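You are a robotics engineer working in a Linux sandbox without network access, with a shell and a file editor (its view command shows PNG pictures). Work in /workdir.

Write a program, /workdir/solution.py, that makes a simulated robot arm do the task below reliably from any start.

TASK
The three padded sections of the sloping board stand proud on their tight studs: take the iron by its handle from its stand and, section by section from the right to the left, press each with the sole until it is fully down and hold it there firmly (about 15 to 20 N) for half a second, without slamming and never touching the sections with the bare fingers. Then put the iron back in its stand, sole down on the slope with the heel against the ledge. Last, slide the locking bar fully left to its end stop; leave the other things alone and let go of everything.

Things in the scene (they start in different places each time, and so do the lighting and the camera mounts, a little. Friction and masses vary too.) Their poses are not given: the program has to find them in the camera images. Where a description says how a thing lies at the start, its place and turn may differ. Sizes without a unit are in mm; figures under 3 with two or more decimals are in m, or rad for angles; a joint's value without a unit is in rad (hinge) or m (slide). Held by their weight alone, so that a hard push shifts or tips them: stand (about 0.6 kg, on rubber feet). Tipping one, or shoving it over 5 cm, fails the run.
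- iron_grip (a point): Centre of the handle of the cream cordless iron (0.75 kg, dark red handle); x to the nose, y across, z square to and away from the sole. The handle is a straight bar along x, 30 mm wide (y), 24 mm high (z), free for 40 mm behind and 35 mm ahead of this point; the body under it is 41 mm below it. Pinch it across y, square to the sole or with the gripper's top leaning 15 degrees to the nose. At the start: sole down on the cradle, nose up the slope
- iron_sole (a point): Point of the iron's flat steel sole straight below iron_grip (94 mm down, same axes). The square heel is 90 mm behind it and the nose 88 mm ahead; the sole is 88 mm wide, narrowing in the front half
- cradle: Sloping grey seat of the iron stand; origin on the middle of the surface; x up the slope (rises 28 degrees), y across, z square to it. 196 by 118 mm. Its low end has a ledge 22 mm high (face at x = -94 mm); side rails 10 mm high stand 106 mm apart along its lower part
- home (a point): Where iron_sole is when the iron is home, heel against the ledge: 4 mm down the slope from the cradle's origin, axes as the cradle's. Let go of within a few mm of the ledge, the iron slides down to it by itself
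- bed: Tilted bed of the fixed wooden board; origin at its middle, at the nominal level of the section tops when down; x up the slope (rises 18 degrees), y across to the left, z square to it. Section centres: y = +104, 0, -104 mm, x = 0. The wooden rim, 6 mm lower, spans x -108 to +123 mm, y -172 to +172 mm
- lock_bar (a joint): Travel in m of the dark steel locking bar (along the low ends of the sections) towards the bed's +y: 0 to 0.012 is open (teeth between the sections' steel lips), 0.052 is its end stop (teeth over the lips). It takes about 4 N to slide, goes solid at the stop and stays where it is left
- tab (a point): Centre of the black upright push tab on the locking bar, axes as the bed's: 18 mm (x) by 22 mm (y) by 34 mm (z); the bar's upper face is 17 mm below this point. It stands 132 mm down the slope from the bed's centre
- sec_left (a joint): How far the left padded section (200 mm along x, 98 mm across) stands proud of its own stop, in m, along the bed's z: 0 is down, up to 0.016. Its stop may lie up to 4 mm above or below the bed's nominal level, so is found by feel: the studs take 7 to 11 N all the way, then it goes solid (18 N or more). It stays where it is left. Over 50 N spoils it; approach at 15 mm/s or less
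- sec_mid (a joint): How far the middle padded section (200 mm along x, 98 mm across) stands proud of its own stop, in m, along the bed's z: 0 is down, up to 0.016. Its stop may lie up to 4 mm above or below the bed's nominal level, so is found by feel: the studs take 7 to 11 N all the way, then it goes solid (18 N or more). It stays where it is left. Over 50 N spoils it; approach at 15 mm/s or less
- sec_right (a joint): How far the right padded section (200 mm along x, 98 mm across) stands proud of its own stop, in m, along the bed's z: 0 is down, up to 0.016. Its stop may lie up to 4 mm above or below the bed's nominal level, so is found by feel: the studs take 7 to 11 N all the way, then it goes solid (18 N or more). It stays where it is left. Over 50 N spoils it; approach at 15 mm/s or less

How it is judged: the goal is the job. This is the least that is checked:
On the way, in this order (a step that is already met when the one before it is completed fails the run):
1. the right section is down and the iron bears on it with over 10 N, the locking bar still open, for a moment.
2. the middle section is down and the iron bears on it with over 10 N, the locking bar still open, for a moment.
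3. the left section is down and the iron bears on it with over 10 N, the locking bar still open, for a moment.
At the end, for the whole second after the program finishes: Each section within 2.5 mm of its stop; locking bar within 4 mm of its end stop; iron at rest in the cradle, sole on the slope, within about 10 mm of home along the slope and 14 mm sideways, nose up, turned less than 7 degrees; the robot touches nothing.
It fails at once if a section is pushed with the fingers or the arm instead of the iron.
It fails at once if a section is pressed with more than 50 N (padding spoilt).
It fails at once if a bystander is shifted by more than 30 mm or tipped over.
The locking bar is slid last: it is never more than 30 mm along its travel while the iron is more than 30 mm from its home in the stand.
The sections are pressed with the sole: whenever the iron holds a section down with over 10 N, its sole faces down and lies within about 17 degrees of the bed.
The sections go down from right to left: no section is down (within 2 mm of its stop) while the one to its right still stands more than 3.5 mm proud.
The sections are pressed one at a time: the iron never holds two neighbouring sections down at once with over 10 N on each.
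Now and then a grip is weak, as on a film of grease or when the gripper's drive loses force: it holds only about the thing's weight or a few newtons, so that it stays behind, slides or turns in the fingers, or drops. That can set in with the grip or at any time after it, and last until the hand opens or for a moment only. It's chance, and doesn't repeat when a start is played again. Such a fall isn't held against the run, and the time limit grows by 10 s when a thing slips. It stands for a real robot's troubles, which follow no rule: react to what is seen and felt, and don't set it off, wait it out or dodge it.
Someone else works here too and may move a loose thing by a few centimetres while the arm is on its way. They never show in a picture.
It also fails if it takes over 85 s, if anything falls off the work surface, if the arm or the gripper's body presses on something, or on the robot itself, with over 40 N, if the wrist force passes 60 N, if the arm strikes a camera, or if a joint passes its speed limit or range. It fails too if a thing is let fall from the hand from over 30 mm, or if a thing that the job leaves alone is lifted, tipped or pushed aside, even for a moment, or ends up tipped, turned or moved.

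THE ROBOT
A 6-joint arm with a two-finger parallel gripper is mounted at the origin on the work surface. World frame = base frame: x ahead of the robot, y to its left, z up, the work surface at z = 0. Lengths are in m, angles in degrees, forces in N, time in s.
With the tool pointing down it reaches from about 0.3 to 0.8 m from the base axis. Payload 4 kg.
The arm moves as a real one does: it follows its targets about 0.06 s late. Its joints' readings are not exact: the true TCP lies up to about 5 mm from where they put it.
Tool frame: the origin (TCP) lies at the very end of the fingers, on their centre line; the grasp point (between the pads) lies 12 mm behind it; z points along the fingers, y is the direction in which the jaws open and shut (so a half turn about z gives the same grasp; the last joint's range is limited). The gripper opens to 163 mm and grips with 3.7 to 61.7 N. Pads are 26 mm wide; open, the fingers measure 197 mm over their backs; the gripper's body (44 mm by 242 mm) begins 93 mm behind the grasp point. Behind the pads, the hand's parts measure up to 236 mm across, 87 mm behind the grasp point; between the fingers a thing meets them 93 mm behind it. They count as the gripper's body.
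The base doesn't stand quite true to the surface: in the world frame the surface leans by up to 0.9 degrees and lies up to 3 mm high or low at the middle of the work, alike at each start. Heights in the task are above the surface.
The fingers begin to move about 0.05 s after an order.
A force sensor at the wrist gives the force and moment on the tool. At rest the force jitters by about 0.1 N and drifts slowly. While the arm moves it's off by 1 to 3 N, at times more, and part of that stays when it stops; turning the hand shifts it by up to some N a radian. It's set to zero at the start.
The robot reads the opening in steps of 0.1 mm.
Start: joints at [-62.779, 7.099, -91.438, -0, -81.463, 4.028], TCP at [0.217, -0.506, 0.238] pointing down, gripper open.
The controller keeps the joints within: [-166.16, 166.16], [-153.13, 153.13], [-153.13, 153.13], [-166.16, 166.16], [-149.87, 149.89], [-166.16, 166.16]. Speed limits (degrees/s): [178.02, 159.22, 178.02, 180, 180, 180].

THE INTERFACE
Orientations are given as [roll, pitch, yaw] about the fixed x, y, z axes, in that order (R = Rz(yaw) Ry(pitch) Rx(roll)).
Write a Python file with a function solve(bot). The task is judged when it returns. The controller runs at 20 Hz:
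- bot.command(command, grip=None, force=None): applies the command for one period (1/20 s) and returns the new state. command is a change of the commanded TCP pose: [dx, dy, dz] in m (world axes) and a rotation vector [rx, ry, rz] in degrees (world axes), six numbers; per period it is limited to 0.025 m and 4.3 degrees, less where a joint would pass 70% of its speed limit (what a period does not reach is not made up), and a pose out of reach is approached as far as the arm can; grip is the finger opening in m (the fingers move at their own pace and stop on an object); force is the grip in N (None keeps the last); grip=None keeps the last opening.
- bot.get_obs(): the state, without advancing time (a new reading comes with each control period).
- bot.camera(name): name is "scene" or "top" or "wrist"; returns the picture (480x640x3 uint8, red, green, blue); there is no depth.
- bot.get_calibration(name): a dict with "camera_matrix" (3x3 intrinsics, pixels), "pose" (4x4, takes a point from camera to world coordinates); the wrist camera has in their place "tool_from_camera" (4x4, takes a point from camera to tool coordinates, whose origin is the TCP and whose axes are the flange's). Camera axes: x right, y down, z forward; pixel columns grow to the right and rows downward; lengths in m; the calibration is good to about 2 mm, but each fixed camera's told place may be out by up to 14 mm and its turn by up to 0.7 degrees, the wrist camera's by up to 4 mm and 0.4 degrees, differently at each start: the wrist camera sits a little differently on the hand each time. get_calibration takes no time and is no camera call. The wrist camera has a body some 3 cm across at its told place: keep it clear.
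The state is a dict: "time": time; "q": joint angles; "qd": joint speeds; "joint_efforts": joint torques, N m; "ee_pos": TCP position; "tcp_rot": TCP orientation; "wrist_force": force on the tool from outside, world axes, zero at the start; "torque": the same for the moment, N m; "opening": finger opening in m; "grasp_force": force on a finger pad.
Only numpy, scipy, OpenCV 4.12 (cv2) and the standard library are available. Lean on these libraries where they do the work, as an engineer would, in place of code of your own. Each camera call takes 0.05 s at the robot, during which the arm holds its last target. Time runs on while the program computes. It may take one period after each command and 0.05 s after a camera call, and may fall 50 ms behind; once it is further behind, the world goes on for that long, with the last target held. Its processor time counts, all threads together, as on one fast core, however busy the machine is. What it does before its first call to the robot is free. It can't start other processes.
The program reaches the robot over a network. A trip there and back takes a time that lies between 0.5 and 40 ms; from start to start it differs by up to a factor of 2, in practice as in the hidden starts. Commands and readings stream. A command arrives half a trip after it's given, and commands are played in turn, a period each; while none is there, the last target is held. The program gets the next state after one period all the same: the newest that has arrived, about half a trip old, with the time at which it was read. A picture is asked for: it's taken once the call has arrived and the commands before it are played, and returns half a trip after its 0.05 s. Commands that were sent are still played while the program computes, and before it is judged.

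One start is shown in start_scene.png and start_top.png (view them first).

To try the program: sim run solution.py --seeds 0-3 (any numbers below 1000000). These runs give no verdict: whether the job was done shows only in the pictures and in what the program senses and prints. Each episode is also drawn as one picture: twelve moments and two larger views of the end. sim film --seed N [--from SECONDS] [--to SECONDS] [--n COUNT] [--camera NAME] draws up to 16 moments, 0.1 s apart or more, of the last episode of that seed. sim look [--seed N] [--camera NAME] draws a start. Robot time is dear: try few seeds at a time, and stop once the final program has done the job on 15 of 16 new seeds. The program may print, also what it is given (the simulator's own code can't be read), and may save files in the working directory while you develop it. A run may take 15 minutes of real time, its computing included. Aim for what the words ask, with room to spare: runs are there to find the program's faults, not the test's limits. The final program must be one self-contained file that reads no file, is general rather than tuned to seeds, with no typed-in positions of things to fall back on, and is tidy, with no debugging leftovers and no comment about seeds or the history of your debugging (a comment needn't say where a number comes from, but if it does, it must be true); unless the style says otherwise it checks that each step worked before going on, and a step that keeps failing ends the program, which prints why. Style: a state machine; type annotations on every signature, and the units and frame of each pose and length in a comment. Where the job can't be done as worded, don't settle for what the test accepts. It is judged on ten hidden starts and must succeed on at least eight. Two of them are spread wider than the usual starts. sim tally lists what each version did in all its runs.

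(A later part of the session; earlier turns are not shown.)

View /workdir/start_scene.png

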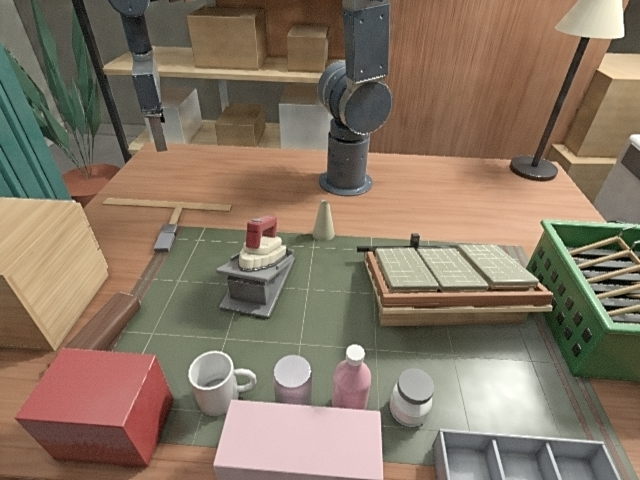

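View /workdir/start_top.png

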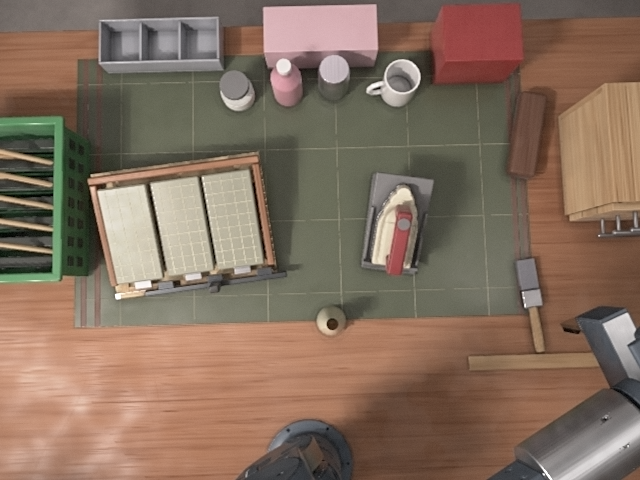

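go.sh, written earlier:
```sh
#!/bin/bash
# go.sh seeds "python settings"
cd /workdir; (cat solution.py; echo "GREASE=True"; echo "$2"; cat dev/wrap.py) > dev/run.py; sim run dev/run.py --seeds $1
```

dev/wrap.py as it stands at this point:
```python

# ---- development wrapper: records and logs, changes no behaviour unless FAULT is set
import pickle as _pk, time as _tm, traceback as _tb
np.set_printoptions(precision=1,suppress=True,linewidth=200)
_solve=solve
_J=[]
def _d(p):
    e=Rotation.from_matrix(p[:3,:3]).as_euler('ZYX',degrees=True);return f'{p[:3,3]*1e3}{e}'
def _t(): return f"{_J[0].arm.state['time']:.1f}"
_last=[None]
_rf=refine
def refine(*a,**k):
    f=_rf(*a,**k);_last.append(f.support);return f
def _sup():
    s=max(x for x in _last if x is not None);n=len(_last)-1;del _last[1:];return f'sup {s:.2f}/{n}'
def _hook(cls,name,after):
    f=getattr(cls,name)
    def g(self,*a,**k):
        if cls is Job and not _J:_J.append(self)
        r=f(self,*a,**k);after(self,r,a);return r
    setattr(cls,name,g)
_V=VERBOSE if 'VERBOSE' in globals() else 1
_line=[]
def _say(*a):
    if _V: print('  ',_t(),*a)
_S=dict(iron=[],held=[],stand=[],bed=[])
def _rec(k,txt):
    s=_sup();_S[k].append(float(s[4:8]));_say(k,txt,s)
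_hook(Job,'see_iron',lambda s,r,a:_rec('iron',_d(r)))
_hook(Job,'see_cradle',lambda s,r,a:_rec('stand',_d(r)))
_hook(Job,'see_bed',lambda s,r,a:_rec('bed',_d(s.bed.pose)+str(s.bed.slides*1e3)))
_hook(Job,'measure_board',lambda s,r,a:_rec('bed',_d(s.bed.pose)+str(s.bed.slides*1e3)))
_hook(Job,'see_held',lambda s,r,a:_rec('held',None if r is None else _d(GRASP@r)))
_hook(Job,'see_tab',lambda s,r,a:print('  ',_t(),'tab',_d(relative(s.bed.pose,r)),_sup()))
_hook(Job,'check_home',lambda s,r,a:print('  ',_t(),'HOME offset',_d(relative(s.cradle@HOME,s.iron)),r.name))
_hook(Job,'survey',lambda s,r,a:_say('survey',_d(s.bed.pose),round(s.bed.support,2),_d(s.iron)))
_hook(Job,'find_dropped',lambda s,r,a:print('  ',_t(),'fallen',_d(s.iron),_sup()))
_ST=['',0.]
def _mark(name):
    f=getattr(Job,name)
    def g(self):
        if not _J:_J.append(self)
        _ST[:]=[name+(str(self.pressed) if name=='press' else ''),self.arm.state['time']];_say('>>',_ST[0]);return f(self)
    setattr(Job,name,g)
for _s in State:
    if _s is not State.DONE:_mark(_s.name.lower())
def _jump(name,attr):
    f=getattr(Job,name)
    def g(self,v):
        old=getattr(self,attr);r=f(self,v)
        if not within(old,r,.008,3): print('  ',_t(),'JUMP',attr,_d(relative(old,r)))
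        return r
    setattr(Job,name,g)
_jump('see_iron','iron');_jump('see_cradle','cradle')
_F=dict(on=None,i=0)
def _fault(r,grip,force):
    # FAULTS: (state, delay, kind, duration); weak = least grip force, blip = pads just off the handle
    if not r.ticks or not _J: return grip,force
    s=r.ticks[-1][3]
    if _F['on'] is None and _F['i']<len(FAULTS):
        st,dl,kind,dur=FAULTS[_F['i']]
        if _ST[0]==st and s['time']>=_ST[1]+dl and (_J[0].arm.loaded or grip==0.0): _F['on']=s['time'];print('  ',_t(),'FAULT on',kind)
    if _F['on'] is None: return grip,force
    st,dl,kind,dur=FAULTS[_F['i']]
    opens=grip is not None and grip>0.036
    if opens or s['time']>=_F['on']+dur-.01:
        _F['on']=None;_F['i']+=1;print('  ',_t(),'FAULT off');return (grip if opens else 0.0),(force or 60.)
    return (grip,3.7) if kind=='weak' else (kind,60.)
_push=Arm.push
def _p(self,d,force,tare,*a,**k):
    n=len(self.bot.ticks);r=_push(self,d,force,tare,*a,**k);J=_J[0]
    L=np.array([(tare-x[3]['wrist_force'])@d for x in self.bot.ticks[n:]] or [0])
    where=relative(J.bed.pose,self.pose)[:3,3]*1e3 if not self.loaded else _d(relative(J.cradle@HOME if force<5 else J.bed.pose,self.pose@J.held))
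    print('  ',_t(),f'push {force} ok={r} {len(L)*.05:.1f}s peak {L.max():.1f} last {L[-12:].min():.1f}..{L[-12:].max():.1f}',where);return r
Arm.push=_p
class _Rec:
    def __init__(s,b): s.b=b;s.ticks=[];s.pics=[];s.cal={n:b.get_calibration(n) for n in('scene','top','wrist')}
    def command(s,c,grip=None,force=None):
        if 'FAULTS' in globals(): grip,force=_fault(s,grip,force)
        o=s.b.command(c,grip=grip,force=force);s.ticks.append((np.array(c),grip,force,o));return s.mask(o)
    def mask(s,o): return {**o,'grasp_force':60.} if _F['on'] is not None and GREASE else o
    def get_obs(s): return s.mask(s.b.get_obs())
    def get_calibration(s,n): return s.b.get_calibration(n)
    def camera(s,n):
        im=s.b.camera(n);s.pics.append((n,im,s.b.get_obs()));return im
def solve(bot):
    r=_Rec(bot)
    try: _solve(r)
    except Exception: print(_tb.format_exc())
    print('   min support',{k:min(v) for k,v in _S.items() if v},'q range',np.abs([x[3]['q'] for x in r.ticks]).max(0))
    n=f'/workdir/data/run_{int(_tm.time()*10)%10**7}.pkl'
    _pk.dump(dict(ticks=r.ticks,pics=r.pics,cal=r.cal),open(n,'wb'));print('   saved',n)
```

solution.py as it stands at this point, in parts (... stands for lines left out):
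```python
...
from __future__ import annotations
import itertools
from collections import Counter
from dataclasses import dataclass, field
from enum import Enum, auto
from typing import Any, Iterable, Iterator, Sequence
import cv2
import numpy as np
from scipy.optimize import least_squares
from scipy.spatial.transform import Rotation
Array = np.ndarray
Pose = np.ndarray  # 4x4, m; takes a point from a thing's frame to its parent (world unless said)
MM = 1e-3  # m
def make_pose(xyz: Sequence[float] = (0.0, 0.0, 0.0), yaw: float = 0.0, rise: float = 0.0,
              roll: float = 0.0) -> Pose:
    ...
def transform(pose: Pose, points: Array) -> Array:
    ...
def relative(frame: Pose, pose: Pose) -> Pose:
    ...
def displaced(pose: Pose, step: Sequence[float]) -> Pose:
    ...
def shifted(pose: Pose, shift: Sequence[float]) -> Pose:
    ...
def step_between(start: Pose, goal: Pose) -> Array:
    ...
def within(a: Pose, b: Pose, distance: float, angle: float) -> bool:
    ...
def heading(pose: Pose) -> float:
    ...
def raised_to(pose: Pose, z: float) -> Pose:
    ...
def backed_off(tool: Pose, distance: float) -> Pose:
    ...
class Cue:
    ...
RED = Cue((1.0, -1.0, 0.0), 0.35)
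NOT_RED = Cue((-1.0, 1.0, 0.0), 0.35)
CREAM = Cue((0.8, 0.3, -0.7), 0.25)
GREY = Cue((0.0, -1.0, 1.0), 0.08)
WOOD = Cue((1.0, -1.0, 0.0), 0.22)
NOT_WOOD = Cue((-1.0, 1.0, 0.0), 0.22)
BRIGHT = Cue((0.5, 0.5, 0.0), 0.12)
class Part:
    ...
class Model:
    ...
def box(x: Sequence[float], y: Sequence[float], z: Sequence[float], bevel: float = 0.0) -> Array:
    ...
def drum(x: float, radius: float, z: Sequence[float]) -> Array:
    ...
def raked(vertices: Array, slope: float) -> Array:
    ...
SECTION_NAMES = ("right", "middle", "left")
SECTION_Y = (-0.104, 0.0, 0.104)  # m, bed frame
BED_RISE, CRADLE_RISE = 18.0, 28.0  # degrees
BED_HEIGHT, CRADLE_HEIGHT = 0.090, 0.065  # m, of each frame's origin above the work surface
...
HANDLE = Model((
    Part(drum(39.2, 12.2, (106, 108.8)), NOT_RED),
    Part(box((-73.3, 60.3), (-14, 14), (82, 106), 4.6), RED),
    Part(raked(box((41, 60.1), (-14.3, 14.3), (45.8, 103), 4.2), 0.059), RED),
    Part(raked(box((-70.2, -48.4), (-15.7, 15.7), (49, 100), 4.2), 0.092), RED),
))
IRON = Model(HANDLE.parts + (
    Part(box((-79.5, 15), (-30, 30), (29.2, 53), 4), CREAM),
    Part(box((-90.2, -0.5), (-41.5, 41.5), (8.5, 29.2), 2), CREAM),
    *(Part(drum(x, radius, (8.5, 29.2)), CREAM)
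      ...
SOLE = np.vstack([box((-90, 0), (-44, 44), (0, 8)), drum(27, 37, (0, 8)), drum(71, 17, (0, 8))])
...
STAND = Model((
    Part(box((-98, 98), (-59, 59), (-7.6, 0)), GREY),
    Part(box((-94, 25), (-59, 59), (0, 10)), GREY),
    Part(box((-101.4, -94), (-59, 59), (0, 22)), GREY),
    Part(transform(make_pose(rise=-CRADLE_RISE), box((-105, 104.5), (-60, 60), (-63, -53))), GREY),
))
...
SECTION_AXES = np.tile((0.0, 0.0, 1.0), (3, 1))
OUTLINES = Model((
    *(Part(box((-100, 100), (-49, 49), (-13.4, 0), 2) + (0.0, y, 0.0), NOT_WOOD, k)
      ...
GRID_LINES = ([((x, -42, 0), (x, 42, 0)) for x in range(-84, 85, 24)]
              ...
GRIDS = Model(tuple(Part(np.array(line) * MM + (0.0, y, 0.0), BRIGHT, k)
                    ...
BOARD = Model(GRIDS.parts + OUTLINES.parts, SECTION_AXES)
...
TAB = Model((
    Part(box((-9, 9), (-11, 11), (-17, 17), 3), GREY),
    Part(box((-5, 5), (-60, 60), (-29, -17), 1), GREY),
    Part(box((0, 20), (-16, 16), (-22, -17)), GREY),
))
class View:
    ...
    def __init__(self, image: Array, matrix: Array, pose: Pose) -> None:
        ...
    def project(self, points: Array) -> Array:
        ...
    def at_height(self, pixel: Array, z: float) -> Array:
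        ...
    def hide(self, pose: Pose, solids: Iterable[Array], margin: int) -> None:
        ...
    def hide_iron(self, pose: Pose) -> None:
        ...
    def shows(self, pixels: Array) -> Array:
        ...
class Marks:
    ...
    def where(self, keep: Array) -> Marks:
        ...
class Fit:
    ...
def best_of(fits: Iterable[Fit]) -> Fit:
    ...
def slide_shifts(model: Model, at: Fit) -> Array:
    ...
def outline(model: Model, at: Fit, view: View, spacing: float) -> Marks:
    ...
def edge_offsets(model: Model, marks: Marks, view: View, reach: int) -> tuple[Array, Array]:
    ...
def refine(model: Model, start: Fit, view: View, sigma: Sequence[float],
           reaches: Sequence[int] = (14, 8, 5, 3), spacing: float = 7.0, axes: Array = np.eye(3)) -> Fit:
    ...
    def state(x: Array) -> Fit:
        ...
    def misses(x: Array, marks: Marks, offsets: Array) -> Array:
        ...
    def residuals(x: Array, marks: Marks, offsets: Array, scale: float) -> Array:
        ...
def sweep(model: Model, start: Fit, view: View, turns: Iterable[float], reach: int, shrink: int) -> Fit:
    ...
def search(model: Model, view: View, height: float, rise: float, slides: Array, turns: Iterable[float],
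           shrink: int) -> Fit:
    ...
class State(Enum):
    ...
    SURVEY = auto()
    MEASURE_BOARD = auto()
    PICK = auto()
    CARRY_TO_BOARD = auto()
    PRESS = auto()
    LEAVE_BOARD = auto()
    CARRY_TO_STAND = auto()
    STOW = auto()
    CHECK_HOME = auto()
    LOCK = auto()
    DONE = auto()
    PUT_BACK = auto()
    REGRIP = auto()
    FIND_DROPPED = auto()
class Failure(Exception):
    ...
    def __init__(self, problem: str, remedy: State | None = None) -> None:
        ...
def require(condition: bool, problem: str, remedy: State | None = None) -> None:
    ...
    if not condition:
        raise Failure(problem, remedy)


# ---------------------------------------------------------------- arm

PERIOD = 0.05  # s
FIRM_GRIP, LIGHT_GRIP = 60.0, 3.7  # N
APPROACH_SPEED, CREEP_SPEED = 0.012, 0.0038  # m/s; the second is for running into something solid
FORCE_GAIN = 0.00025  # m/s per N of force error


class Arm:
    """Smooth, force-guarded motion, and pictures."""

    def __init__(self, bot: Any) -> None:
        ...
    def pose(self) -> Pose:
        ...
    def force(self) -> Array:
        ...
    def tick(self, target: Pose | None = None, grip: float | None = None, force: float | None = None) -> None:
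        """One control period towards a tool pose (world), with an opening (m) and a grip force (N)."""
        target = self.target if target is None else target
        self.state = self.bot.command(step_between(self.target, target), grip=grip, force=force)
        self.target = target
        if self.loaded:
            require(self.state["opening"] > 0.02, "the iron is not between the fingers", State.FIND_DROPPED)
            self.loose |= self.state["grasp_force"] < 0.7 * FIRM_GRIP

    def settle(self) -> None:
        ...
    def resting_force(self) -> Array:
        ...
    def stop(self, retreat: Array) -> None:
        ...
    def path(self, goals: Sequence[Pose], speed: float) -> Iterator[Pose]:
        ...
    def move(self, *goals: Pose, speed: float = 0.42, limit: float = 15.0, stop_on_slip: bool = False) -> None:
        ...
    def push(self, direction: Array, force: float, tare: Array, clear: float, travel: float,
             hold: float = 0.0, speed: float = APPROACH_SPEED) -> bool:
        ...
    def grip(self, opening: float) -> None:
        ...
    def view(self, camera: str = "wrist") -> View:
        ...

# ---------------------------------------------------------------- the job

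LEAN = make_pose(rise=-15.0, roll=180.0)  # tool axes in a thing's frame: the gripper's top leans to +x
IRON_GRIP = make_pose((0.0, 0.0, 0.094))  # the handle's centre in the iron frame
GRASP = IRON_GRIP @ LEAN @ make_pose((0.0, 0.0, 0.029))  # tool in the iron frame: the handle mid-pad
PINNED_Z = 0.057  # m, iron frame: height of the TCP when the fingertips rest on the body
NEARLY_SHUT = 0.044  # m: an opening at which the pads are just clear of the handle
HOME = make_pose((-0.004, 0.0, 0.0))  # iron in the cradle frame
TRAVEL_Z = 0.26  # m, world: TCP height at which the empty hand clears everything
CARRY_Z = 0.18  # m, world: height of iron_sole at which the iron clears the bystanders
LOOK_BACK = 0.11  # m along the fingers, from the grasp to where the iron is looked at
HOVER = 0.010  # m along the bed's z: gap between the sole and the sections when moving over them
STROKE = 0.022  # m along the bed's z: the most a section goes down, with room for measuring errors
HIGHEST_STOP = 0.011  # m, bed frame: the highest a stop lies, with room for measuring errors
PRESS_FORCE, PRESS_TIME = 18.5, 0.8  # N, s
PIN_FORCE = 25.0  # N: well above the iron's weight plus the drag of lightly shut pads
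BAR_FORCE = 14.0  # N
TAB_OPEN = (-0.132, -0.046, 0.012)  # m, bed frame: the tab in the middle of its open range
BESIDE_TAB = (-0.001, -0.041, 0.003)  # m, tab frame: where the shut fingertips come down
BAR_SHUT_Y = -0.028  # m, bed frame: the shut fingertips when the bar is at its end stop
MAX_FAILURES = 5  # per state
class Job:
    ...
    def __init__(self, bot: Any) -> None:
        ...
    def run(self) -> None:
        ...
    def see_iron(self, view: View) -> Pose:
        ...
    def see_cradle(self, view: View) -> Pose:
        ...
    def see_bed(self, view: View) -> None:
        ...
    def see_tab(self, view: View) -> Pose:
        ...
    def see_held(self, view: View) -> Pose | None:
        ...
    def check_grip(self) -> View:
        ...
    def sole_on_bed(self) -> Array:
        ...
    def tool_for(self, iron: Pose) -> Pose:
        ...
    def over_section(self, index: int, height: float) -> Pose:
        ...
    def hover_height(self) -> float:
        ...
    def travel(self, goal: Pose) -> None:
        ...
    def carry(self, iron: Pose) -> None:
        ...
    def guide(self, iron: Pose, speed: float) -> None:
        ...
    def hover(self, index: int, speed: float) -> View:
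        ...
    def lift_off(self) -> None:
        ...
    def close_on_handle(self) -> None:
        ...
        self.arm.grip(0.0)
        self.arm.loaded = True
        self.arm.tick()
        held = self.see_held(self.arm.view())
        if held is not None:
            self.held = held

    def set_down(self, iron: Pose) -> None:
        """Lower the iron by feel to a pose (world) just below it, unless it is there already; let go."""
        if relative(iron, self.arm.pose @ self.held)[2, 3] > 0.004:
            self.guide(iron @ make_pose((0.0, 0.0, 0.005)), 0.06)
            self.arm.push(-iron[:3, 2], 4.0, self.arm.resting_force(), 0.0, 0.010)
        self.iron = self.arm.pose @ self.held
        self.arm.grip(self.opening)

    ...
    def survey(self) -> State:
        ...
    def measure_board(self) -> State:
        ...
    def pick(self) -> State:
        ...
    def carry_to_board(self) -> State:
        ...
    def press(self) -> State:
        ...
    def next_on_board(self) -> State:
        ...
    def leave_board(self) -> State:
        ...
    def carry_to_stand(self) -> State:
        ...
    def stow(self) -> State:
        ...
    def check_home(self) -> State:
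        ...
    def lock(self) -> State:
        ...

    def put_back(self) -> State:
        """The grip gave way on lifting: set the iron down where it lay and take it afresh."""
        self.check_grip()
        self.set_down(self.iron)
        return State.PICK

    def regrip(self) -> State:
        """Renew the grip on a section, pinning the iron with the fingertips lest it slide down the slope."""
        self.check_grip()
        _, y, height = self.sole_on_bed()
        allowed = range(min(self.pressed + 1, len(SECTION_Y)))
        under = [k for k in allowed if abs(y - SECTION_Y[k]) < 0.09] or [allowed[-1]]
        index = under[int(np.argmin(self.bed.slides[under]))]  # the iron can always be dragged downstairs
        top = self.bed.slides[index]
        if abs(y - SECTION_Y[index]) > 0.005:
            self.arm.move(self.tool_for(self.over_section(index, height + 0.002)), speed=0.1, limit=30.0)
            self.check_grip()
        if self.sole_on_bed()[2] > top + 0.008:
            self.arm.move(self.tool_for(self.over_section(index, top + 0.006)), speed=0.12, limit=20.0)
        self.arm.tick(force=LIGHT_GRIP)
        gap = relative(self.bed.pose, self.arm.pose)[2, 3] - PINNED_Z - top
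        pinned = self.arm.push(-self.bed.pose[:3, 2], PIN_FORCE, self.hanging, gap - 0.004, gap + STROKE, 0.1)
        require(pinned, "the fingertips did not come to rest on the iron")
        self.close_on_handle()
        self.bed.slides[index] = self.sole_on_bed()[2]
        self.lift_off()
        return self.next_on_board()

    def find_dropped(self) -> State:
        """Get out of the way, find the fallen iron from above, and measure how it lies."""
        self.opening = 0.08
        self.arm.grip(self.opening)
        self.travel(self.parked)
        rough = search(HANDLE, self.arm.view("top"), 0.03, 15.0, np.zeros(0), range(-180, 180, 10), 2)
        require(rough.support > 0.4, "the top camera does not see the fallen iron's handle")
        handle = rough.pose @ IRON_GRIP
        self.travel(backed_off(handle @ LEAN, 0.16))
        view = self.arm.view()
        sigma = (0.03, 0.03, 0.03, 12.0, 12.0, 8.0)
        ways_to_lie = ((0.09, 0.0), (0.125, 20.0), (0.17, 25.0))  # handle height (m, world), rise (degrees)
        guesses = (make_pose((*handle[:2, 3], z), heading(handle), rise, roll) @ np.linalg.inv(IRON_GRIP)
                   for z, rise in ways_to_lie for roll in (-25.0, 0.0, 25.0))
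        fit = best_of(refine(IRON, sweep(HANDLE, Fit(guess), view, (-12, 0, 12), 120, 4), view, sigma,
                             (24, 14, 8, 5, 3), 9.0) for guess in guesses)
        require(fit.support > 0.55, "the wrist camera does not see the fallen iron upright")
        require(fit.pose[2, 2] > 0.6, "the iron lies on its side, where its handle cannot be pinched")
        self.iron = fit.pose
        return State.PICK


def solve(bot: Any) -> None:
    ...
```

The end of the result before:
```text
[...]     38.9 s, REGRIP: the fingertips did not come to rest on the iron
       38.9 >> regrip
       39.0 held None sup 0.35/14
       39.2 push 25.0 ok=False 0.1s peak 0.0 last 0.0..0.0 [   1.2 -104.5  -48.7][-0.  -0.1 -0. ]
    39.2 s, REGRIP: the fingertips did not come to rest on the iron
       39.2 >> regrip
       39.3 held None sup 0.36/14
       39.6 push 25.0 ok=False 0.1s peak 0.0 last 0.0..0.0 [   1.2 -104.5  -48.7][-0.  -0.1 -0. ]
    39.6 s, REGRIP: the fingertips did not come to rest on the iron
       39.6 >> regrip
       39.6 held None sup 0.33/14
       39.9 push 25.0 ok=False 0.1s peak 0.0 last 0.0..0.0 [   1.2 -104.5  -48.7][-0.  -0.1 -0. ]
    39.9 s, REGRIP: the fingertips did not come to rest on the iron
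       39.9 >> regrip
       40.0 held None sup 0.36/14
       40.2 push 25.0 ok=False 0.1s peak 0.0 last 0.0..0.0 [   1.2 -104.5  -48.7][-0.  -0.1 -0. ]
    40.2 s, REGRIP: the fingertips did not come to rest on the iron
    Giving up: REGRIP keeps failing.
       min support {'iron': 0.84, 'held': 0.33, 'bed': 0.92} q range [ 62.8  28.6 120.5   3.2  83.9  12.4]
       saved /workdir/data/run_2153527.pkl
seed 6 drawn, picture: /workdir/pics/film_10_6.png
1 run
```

```bash
cd /workdir; python3 dev/plot.py data/run_2153527.pkl 19 39; sim film --seed 6 --from 20.4 --to 39 --n 16 --camera scene
```

View /workdir/m1.png

View /workdir/m2.png

```text
picture: /workdir/pics/part_1_6.png
```

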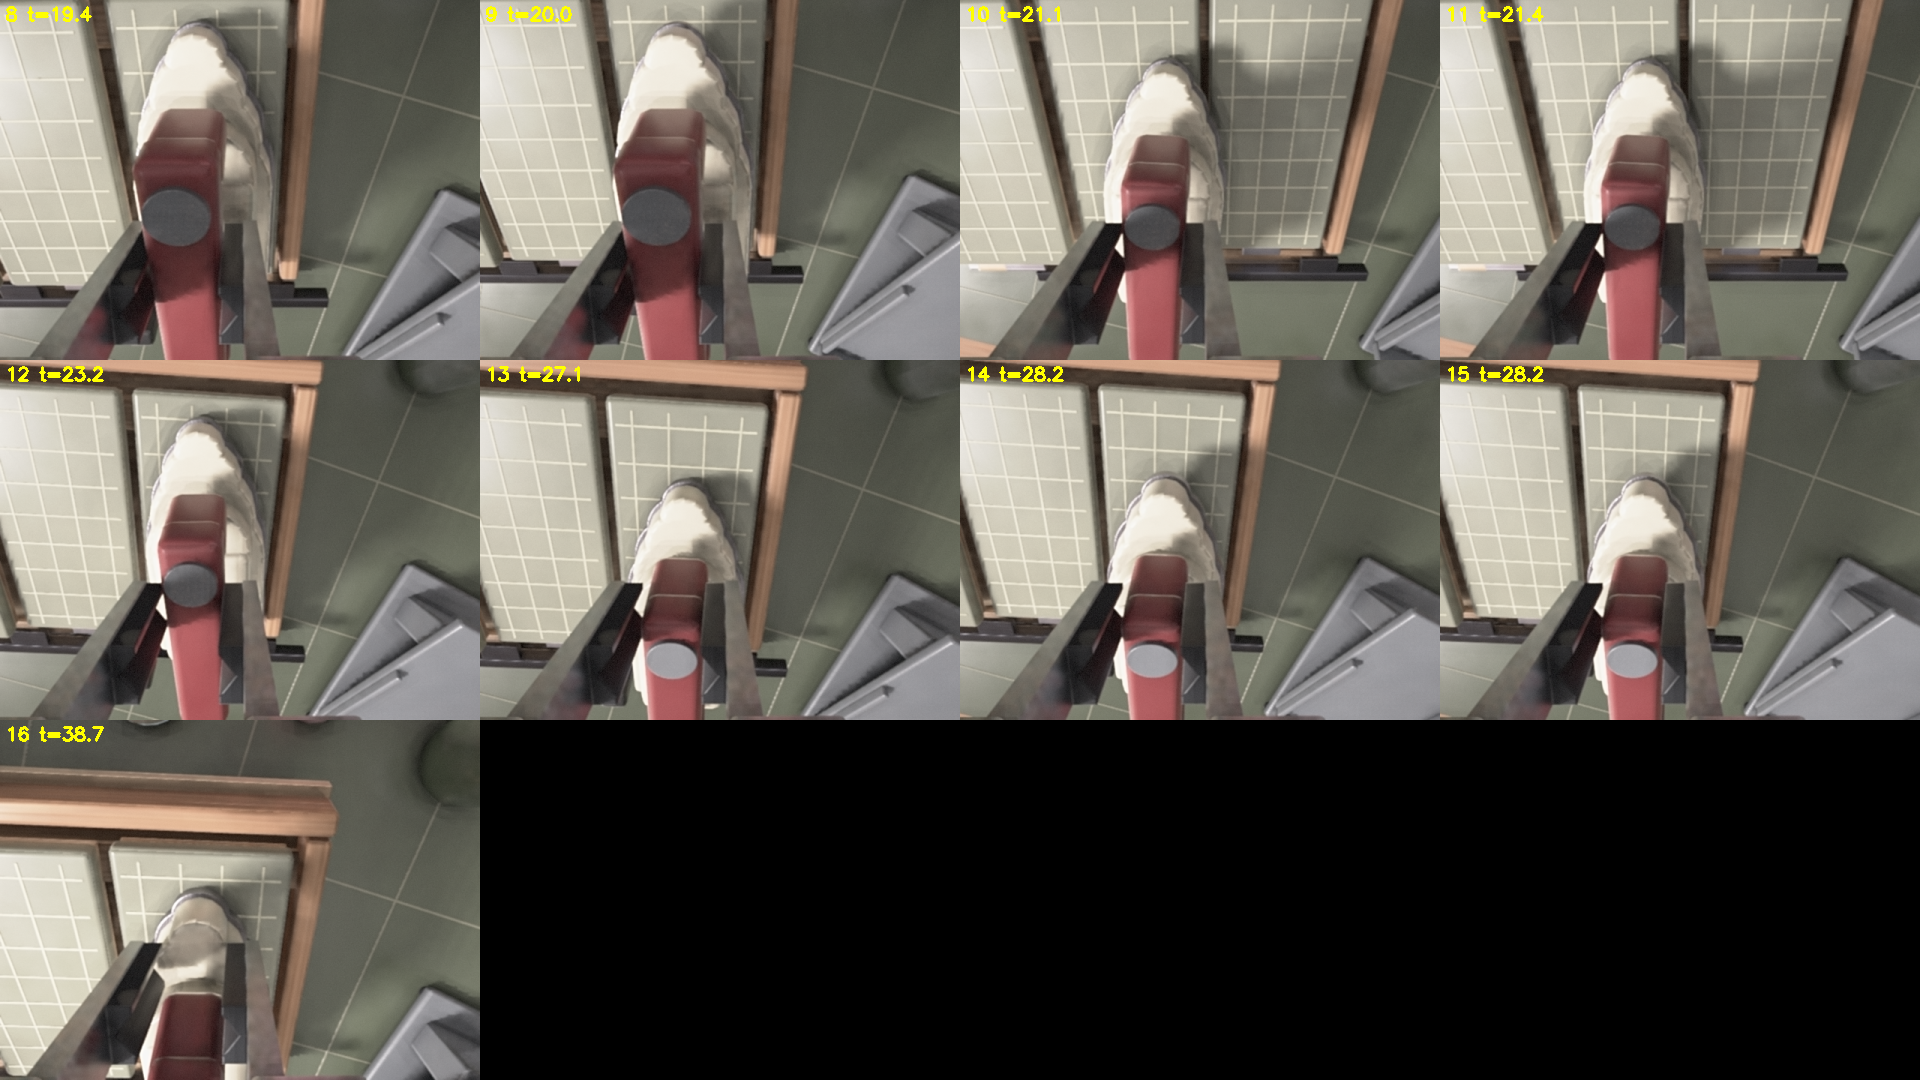

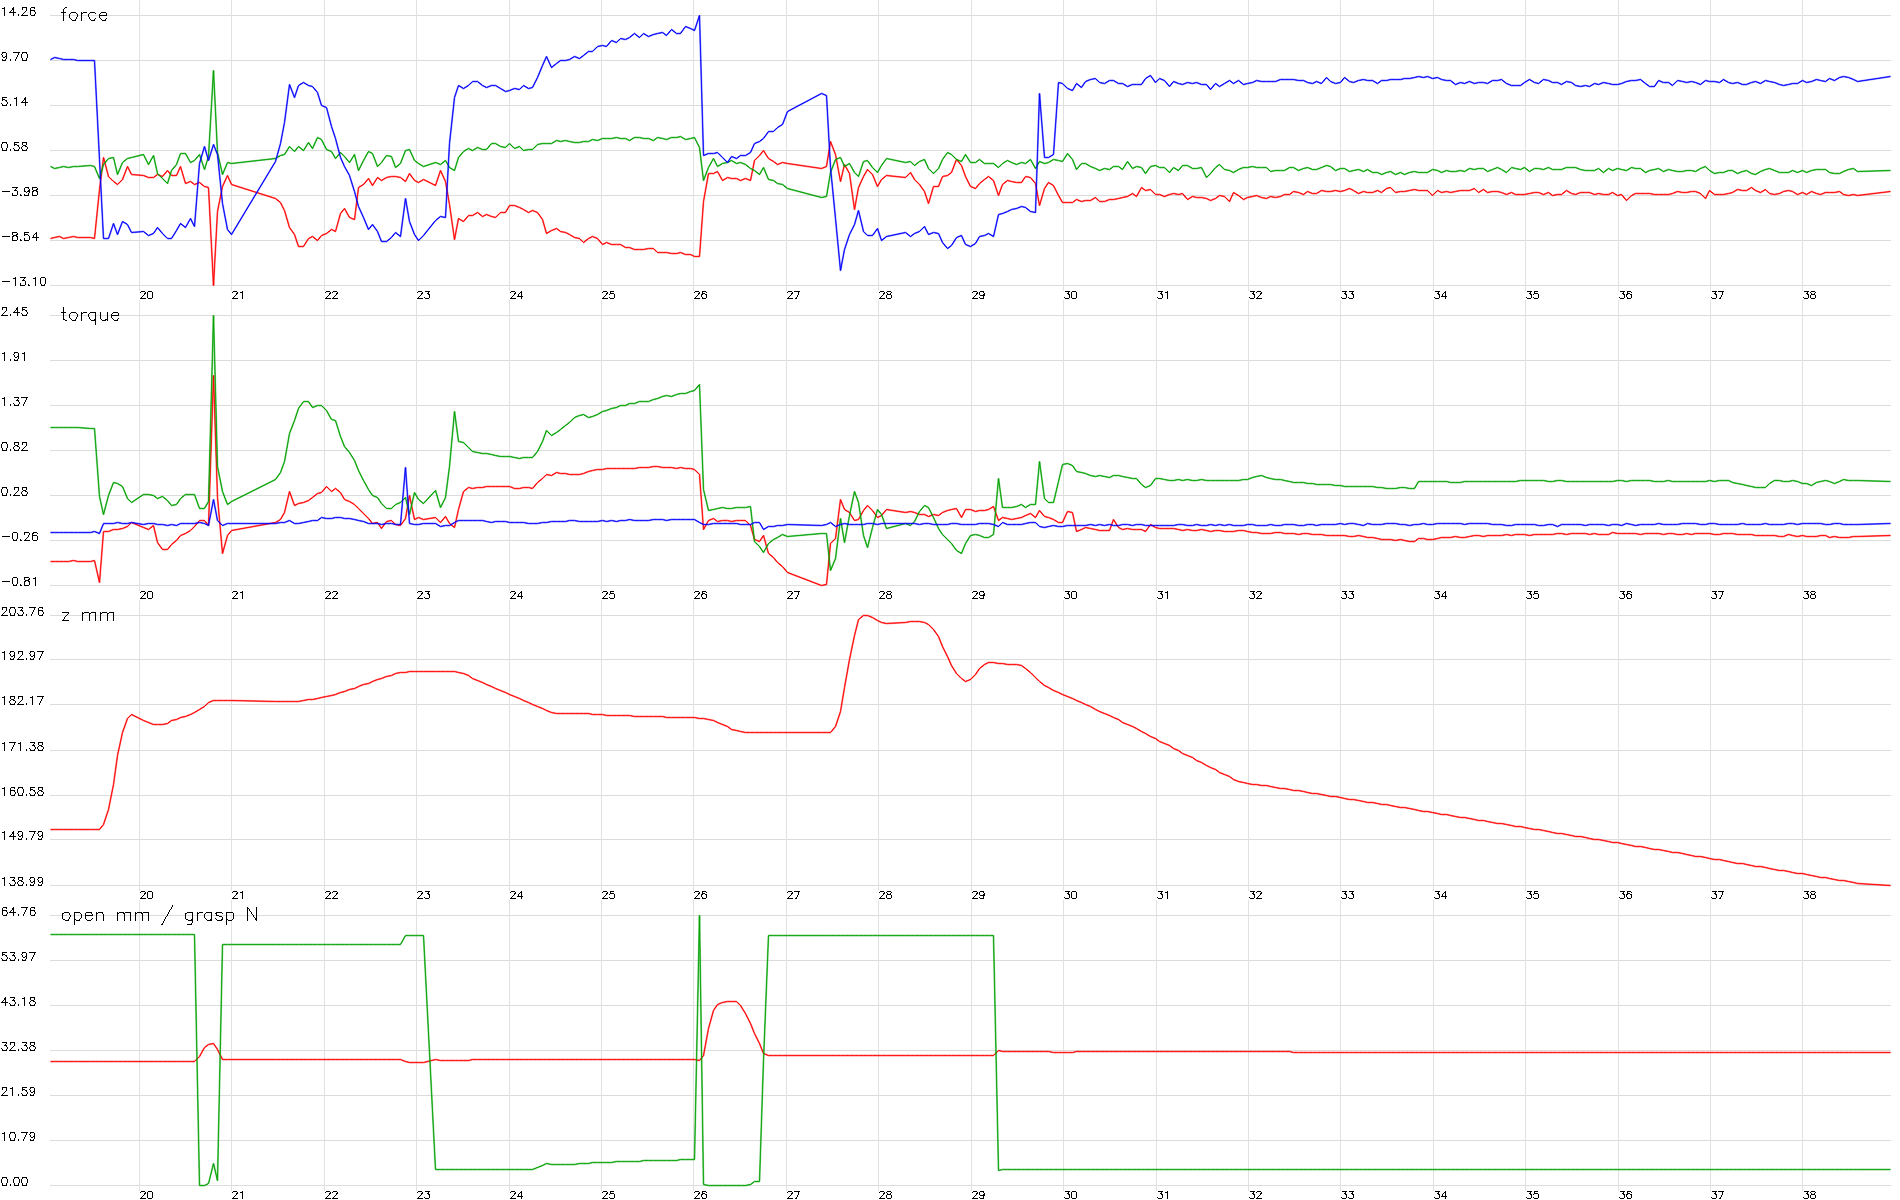

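```bash
cd /workdir; python3 - <<'E'
s=open('solution.py').read()
def rep(a,b):
    global s
    assert s.count(a)==1,(s.count(a),a);s=s.replace(a,b)
a=s.index("    def regrip(self)");b=s.index("    def find_dropped")
s=s[:a]+'''    def regrip(self) -> State:
        """Rest the iron on a section and renew the grip there."""
        self.check_grip()
        _, y, height = self.sole_on_bed()
        allowed = range(min(self.pressed + 1, len(SECTION_Y)))
        under = [k for k in allowed if abs(y - SECTION_Y[k]) < 0.09] or [allowed[-1]]
        index = under[int(np.argmin(self.bed.slides[under]))]  # a dragged iron can only step down
        if abs(y - SECTION_Y[index]) > 0.005:
            self.arm.move(self.tool_for(self.over_section(index, height + 0.004)), speed=0.12, limit=30.0)
            self.check_grip()
        just_above = self.bed.slides[index] + 0.006
        if self.sole_on_bed()[2] > just_above + 0.003:
            self.arm.move(self.tool_for(self.over_section(index, just_above)), speed=0.12, limit=20.0)
        pinned = self.pin_iron(index)
        self.arm.grip(0.0)
        if pinned or self.arm.state["grasp_force"] < SOUND_GRIP:
            self.close_on_handle()
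        self.arm.loaded = True
        self.bed.slides[index] = self.sole_on_bed()[2]
        self.lift_off()
        return self.next_on_board()

'''+s[b:]
rep('''    def set_down(''','''    def pin_iron(self, index: int) -> bool:
        """Run the fingertips down onto the iron's body, so that it stays on the slope when they open."""
        tips_z = np.linalg.inv(self.held)[:3, 3]  # m, iron frame
        if tips_z[0] > PIN_MAX_X:
            return False
        self.arm.tick(force=LIGHT_GRIP)
        gap = relative(self.bed.pose, self.arm.pose)[2, 3] - PINNED_Z - self.bed.slides[index]
        solid = self.arm.push(-self.bed.pose[:3, 2], PIN_FORCE, self.hanging, gap - 0.004, gap + STROKE, 0.1)
        self.check_grip()
        return bool(solid and np.linalg.inv(self.held)[2, 3] < PINNED_Z + 0.009)

    def set_down(''')
rep("""        tips_z = np.linalg.inv(self.held)[:3, 3]  # m, iron frame
        if tips_z[0] > PIN_MAX_X:""","""        if np.linalg.inv(self.held)[0, 3] > PIN_MAX_X:""")
rep("NEARLY_SHUT = ","PIN_MAX_X = 0.018  # m, iron frame: with the TCP further forward, the fingertips would miss the body\nNEARLY_SHUT = ")
rep("FIRM_GRIP, LIGHT_GRIP = 60.0, 3.7  # N","FIRM_GRIP, LIGHT_GRIP = 60.0, 3.7  # N\nSOUND_GRIP = 42.0  # N: a pad force below this means that a firm grip has failed")
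rep("< 0.7 * FIRM_GRIP","< SOUND_GRIP")
open('solution.py','w').write(s)
s=open('dev/wrap.py').read()
s=s.replace("_hook(Job,'check_home'","_hook(Job,'pin_iron',lambda s,r,a:print('  ',_t(),'pinned',r,'tcp in iron',np.linalg.inv(s.held)[:3,3]*1e3))\n_hook(Job,'check_home'")
open('dev/wrap.py','w').write(s)
E
dev/go.sh 7 "FAULTS=[('press1',0.6,0.032,0.1),('press2',3.5,'weak',99),('stow',1.3,0.032,0.1)]"
```

```text
seed 7: ran (69.33 s, 1.48 s of it while the program computed)
  peaks (forces smoothed over 0.04 s; joint_speed as a share of its limit): {'wrist_N': 23.28, 'joint_speed': 0.61}
  printed:
       0.0 >> survey
       0.1 survey [572.6  96.3  90. ][-22. -18.  -0.] 0.46 [ 524.8 -254.7   65. ][  0. -28.   0.]
       0.1 >> measure_board
       4.3 bed [566.9 101.7  90. ][-22.  -17.5  -0.1][15.3 10.6  9.6] sup 0.94/2
       4.3 >> pick
       6.7 iron [ 522.5 -244.3   64.6][  3.3 -27.6   0.6] sup 0.91/2
       6.7 JUMP iron [-2.3 10.4  0.7][2.9 0.4 2.1]
       8.0 iron [ 522.6 -244.8   63.6][  3.2 -27.7   0.4] sup 0.88/2
       9.6 held [-1.2  1.3 -1.6][ 0.1  0.  -0.1] sup 0.88/1
       10.1 held [-2.4  1.3 -1.7][ 0.5  0.8 -0.1] sup 0.87/1
       10.1 >> carry_to_board
       11.9 >> press0
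       12.0 held [-6.6  1.4 -4.3][ 0.   2.5 -0.3] sup 0.74/1
    12.0 s, PRESS: the grip gave way
       12.0 >> regrip
       12.1 held [-6.7  1.4 -4.2][ 0.   2.6 -0.3] sup 0.70/1
       19.5 push 25.0 ok=True 6.2s peak 21.9 last 14.2..21.9 [   2.1 -104.   -10.6][-0.  -0.2  0.1]
       19.6 held [-9.3  1.6  9.1][ 0.1  2.8 -0.1] sup 0.65/1
       19.6 pinned True tcp in iron [-0.9 -1.7 56.9]
       20.9 held [-10.6   1.6  10.5][ 0.4  3.2 -0. ] sup 0.68/1
       21.3 >> press0
       21.4 held [-10.4   1.8  10.8][0.4 3.3 0.1] sup 0.72/1
       21.4 bed [567.5 102.8  91.1][-22.1 -17.2   0.2][ 5.1 10.   9.6] sup 0.99/1
       24.3 push 18.5 ok=True 2.3s peak 20.2 last 19.9..20.2 [   0.7 -104.2    3. ][-0.  -0.1  0. ]
       24.4 held [-10.6   1.7  10.5][0.4 3.3 0.1] sup 0.67/1
       24.9 >> press1
       25.0 held [-10.6   1.7  10.3][0.4 3.2 0. ] sup 0.73/1
       25.5 FAULT on 0.032
       25.6 FAULT off
    26.1 s, PRESS: the iron seems to be slipping
       26.1 >> press1
       26.1 held [-23.8  -1.4  -7.2][ 0.6  3.9 -1.8] sup 0.69/14
    26.1 s, PRESS: the grip gave way
       26.1 >> regrip
       26.5 held [-23.6  -1.4  -7.1][ 0.6  3.8 -1.7] sup 0.65/1
       27.9 held [-23.9  -1.4  -7.4][ 0.6  3.9 -1.8] sup 0.71/1
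       31.5 push 25.0 ok=True 3.6s peak 21.8 last 14.5..21.8 [   2.8 -103.3  -15.9][-0.1 -0.3  0.1]
       31.6 held [-25.2  -1.4  12. ][ 0.3  4.2 -1.7] sup 0.78/14
       31.6 pinned True tcp in iron [13.7 -0.3 55.1]
       33.1 held [-25.6  -1.5  12.7][ 0.8  4.3 -1.5] sup 0.74/1
       33.6 >> press1
       33.7 held [-25.5  -1.   11.7][ 0.9  3.9 -1.2] sup 0.75/1
       34.9 held [-25.6  -1.1  11.9][ 0.9  4.1 -1.3] sup 0.70/1
       34.9 bed [568.5 101.5  89.6][-22.1 -17.1   0.2][ 6.5  4.4 11. ] sup 0.96/1
       37.9 push 18.5 ok=True 2.2s peak 20.0 last 16.5..20.0 [ 0.6 -0.7  1.6][-0.1 -0.   0. ]
       37.9 held [-25.8  -1.3  12.5][ 1.   4.4 -1.4] sup 0.68/1
       38.4 >> press2
       38.5 held [-25.6  -1.   12.5][ 0.7  4.3 -1.3] sup 0.68/1
       39.7 held [-25.2  -1.   13.2][ 0.8  4.4 -1.3] sup 0.67/1
       39.7 bed [569.3 100.9  90.3][-22.1 -17.1   0.3][ 6.3  2.6 10.8] sup 1.00/1
       41.9 FAULT on weak
       44.3 push 18.5 ok=True 4.1s peak 17.8 last 17.5..17.8 [  0.4 103.    0.6][-0.1 -0.  -0. ]
       44.4 held [-25.1  -1.2  13.3][ 0.6  4.4 -1.4] sup 0.68/1
       44.8 >> leave_board
       44.9 held [-22.6   0.8   7. ][ 0.   1.7 -0.3] sup 0.76/1
    44.9 s, LEAVE_BOARD: the grip gave way
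       44.9 >> regrip
       45.0 held [-24.3   0.4   6.6][ 0.2  2.6 -0.6] sup 0.79/1
       48.5 push 25.0 ok=True 3.5s peak 22.3 last 15.5..22.3 [  3.8 106.7  -5.9][-0.8 -1.9  1.2]
       48.6 held [-27.1  -1.   13.4][ 0.2  4.1 -1.4] sup 0.71/1
       48.6 pinned True tcp in iron [15.8 -0.3 53.8]
       48.8 FAULT off
       49.9 held [-28.3  -1.3  15.1][ 0.9  4.9 -1.3] sup 0.73/1
       50.3 >> leave_board
       50.4 held [-28.6  -0.9  14.6][ 0.9  4.9 -1.1] sup 0.67/1
       52.2 held [-28.8  -0.9  13. ][ 1.   4.3 -1.1] sup 0.79/1
       52.2 >> carry_to_stand
       53.9 >> stow
       53.9 held [-28.5  -0.9  13.6][ 1.2  4.4 -1. ] sup 0.85/1
       53.9 stand [ 525.7 -244.1   65.9][  3.3 -27.5   0.1] sup 0.99/1
       55.0 held [-28.7  -1.1  14.1][ 1.2  4.7 -1.1] sup 0.88/1
       55.0 stand [ 525.1 -244.6   65.2][  3.2 -27.5  -0. ] sup 0.99/1
       55.2 FAULT on 0.032
       55.3 FAULT off
    55.7 s, STOW: the iron seems to be slipping
       55.7 >> stow
       55.7 held [-34.5  -1.9  -3.3][ 1.1  2.2 -1.6] sup 0.93/1
       55.7 stand [ 525.3 -244.5   65.3][  3.2 -27.4  -0.1] sup 0.99/1
       56.7 push 4.0 ok=True 0.3s peak 8.2 last 0.2..8.2 [ 3.9 -0.7  5.9][ 0.  0. -0.]
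       57.5 >> check_home
       58.5 iron [ 521.4 -242.7   64.5][  3.3 -27.6   0.7] sup 0.96/2
       58.5 stand [ 524.9 -244.    66. ][  3.4 -27.4  -0.1] sup 1.00/1
       58.5 HOME offset [0.3 1.5 0.2][-0.  -0.2  0.8] LOCK
       58.5 >> lock
       61.1 bed [568.4 103.2  89.5][-22.1 -17.2   0.3][6.1 2.3 1.9] sup 0.99/1
       61.1 tab [-132.   -42.4   15.2][-0.  0.  0.] sup 0.56/6
       67.0 push 14.0 ok=True 4.5s peak 12.5 last 9.1..12.5 [-132.6  -29.    18.9]
    Done after 68.0 s.
       min support {'iron': 0.88, 'held': 0.65, 'stand': 0.99, 'bed': 0.94} q range [ 62.8  25.5 125.2  13.9  83.9  50.9]
       saved /workdir/data/run_2155024.pkl
seed 7 drawn, picture: /workdir/pics/film_11_7.png
1 run
```

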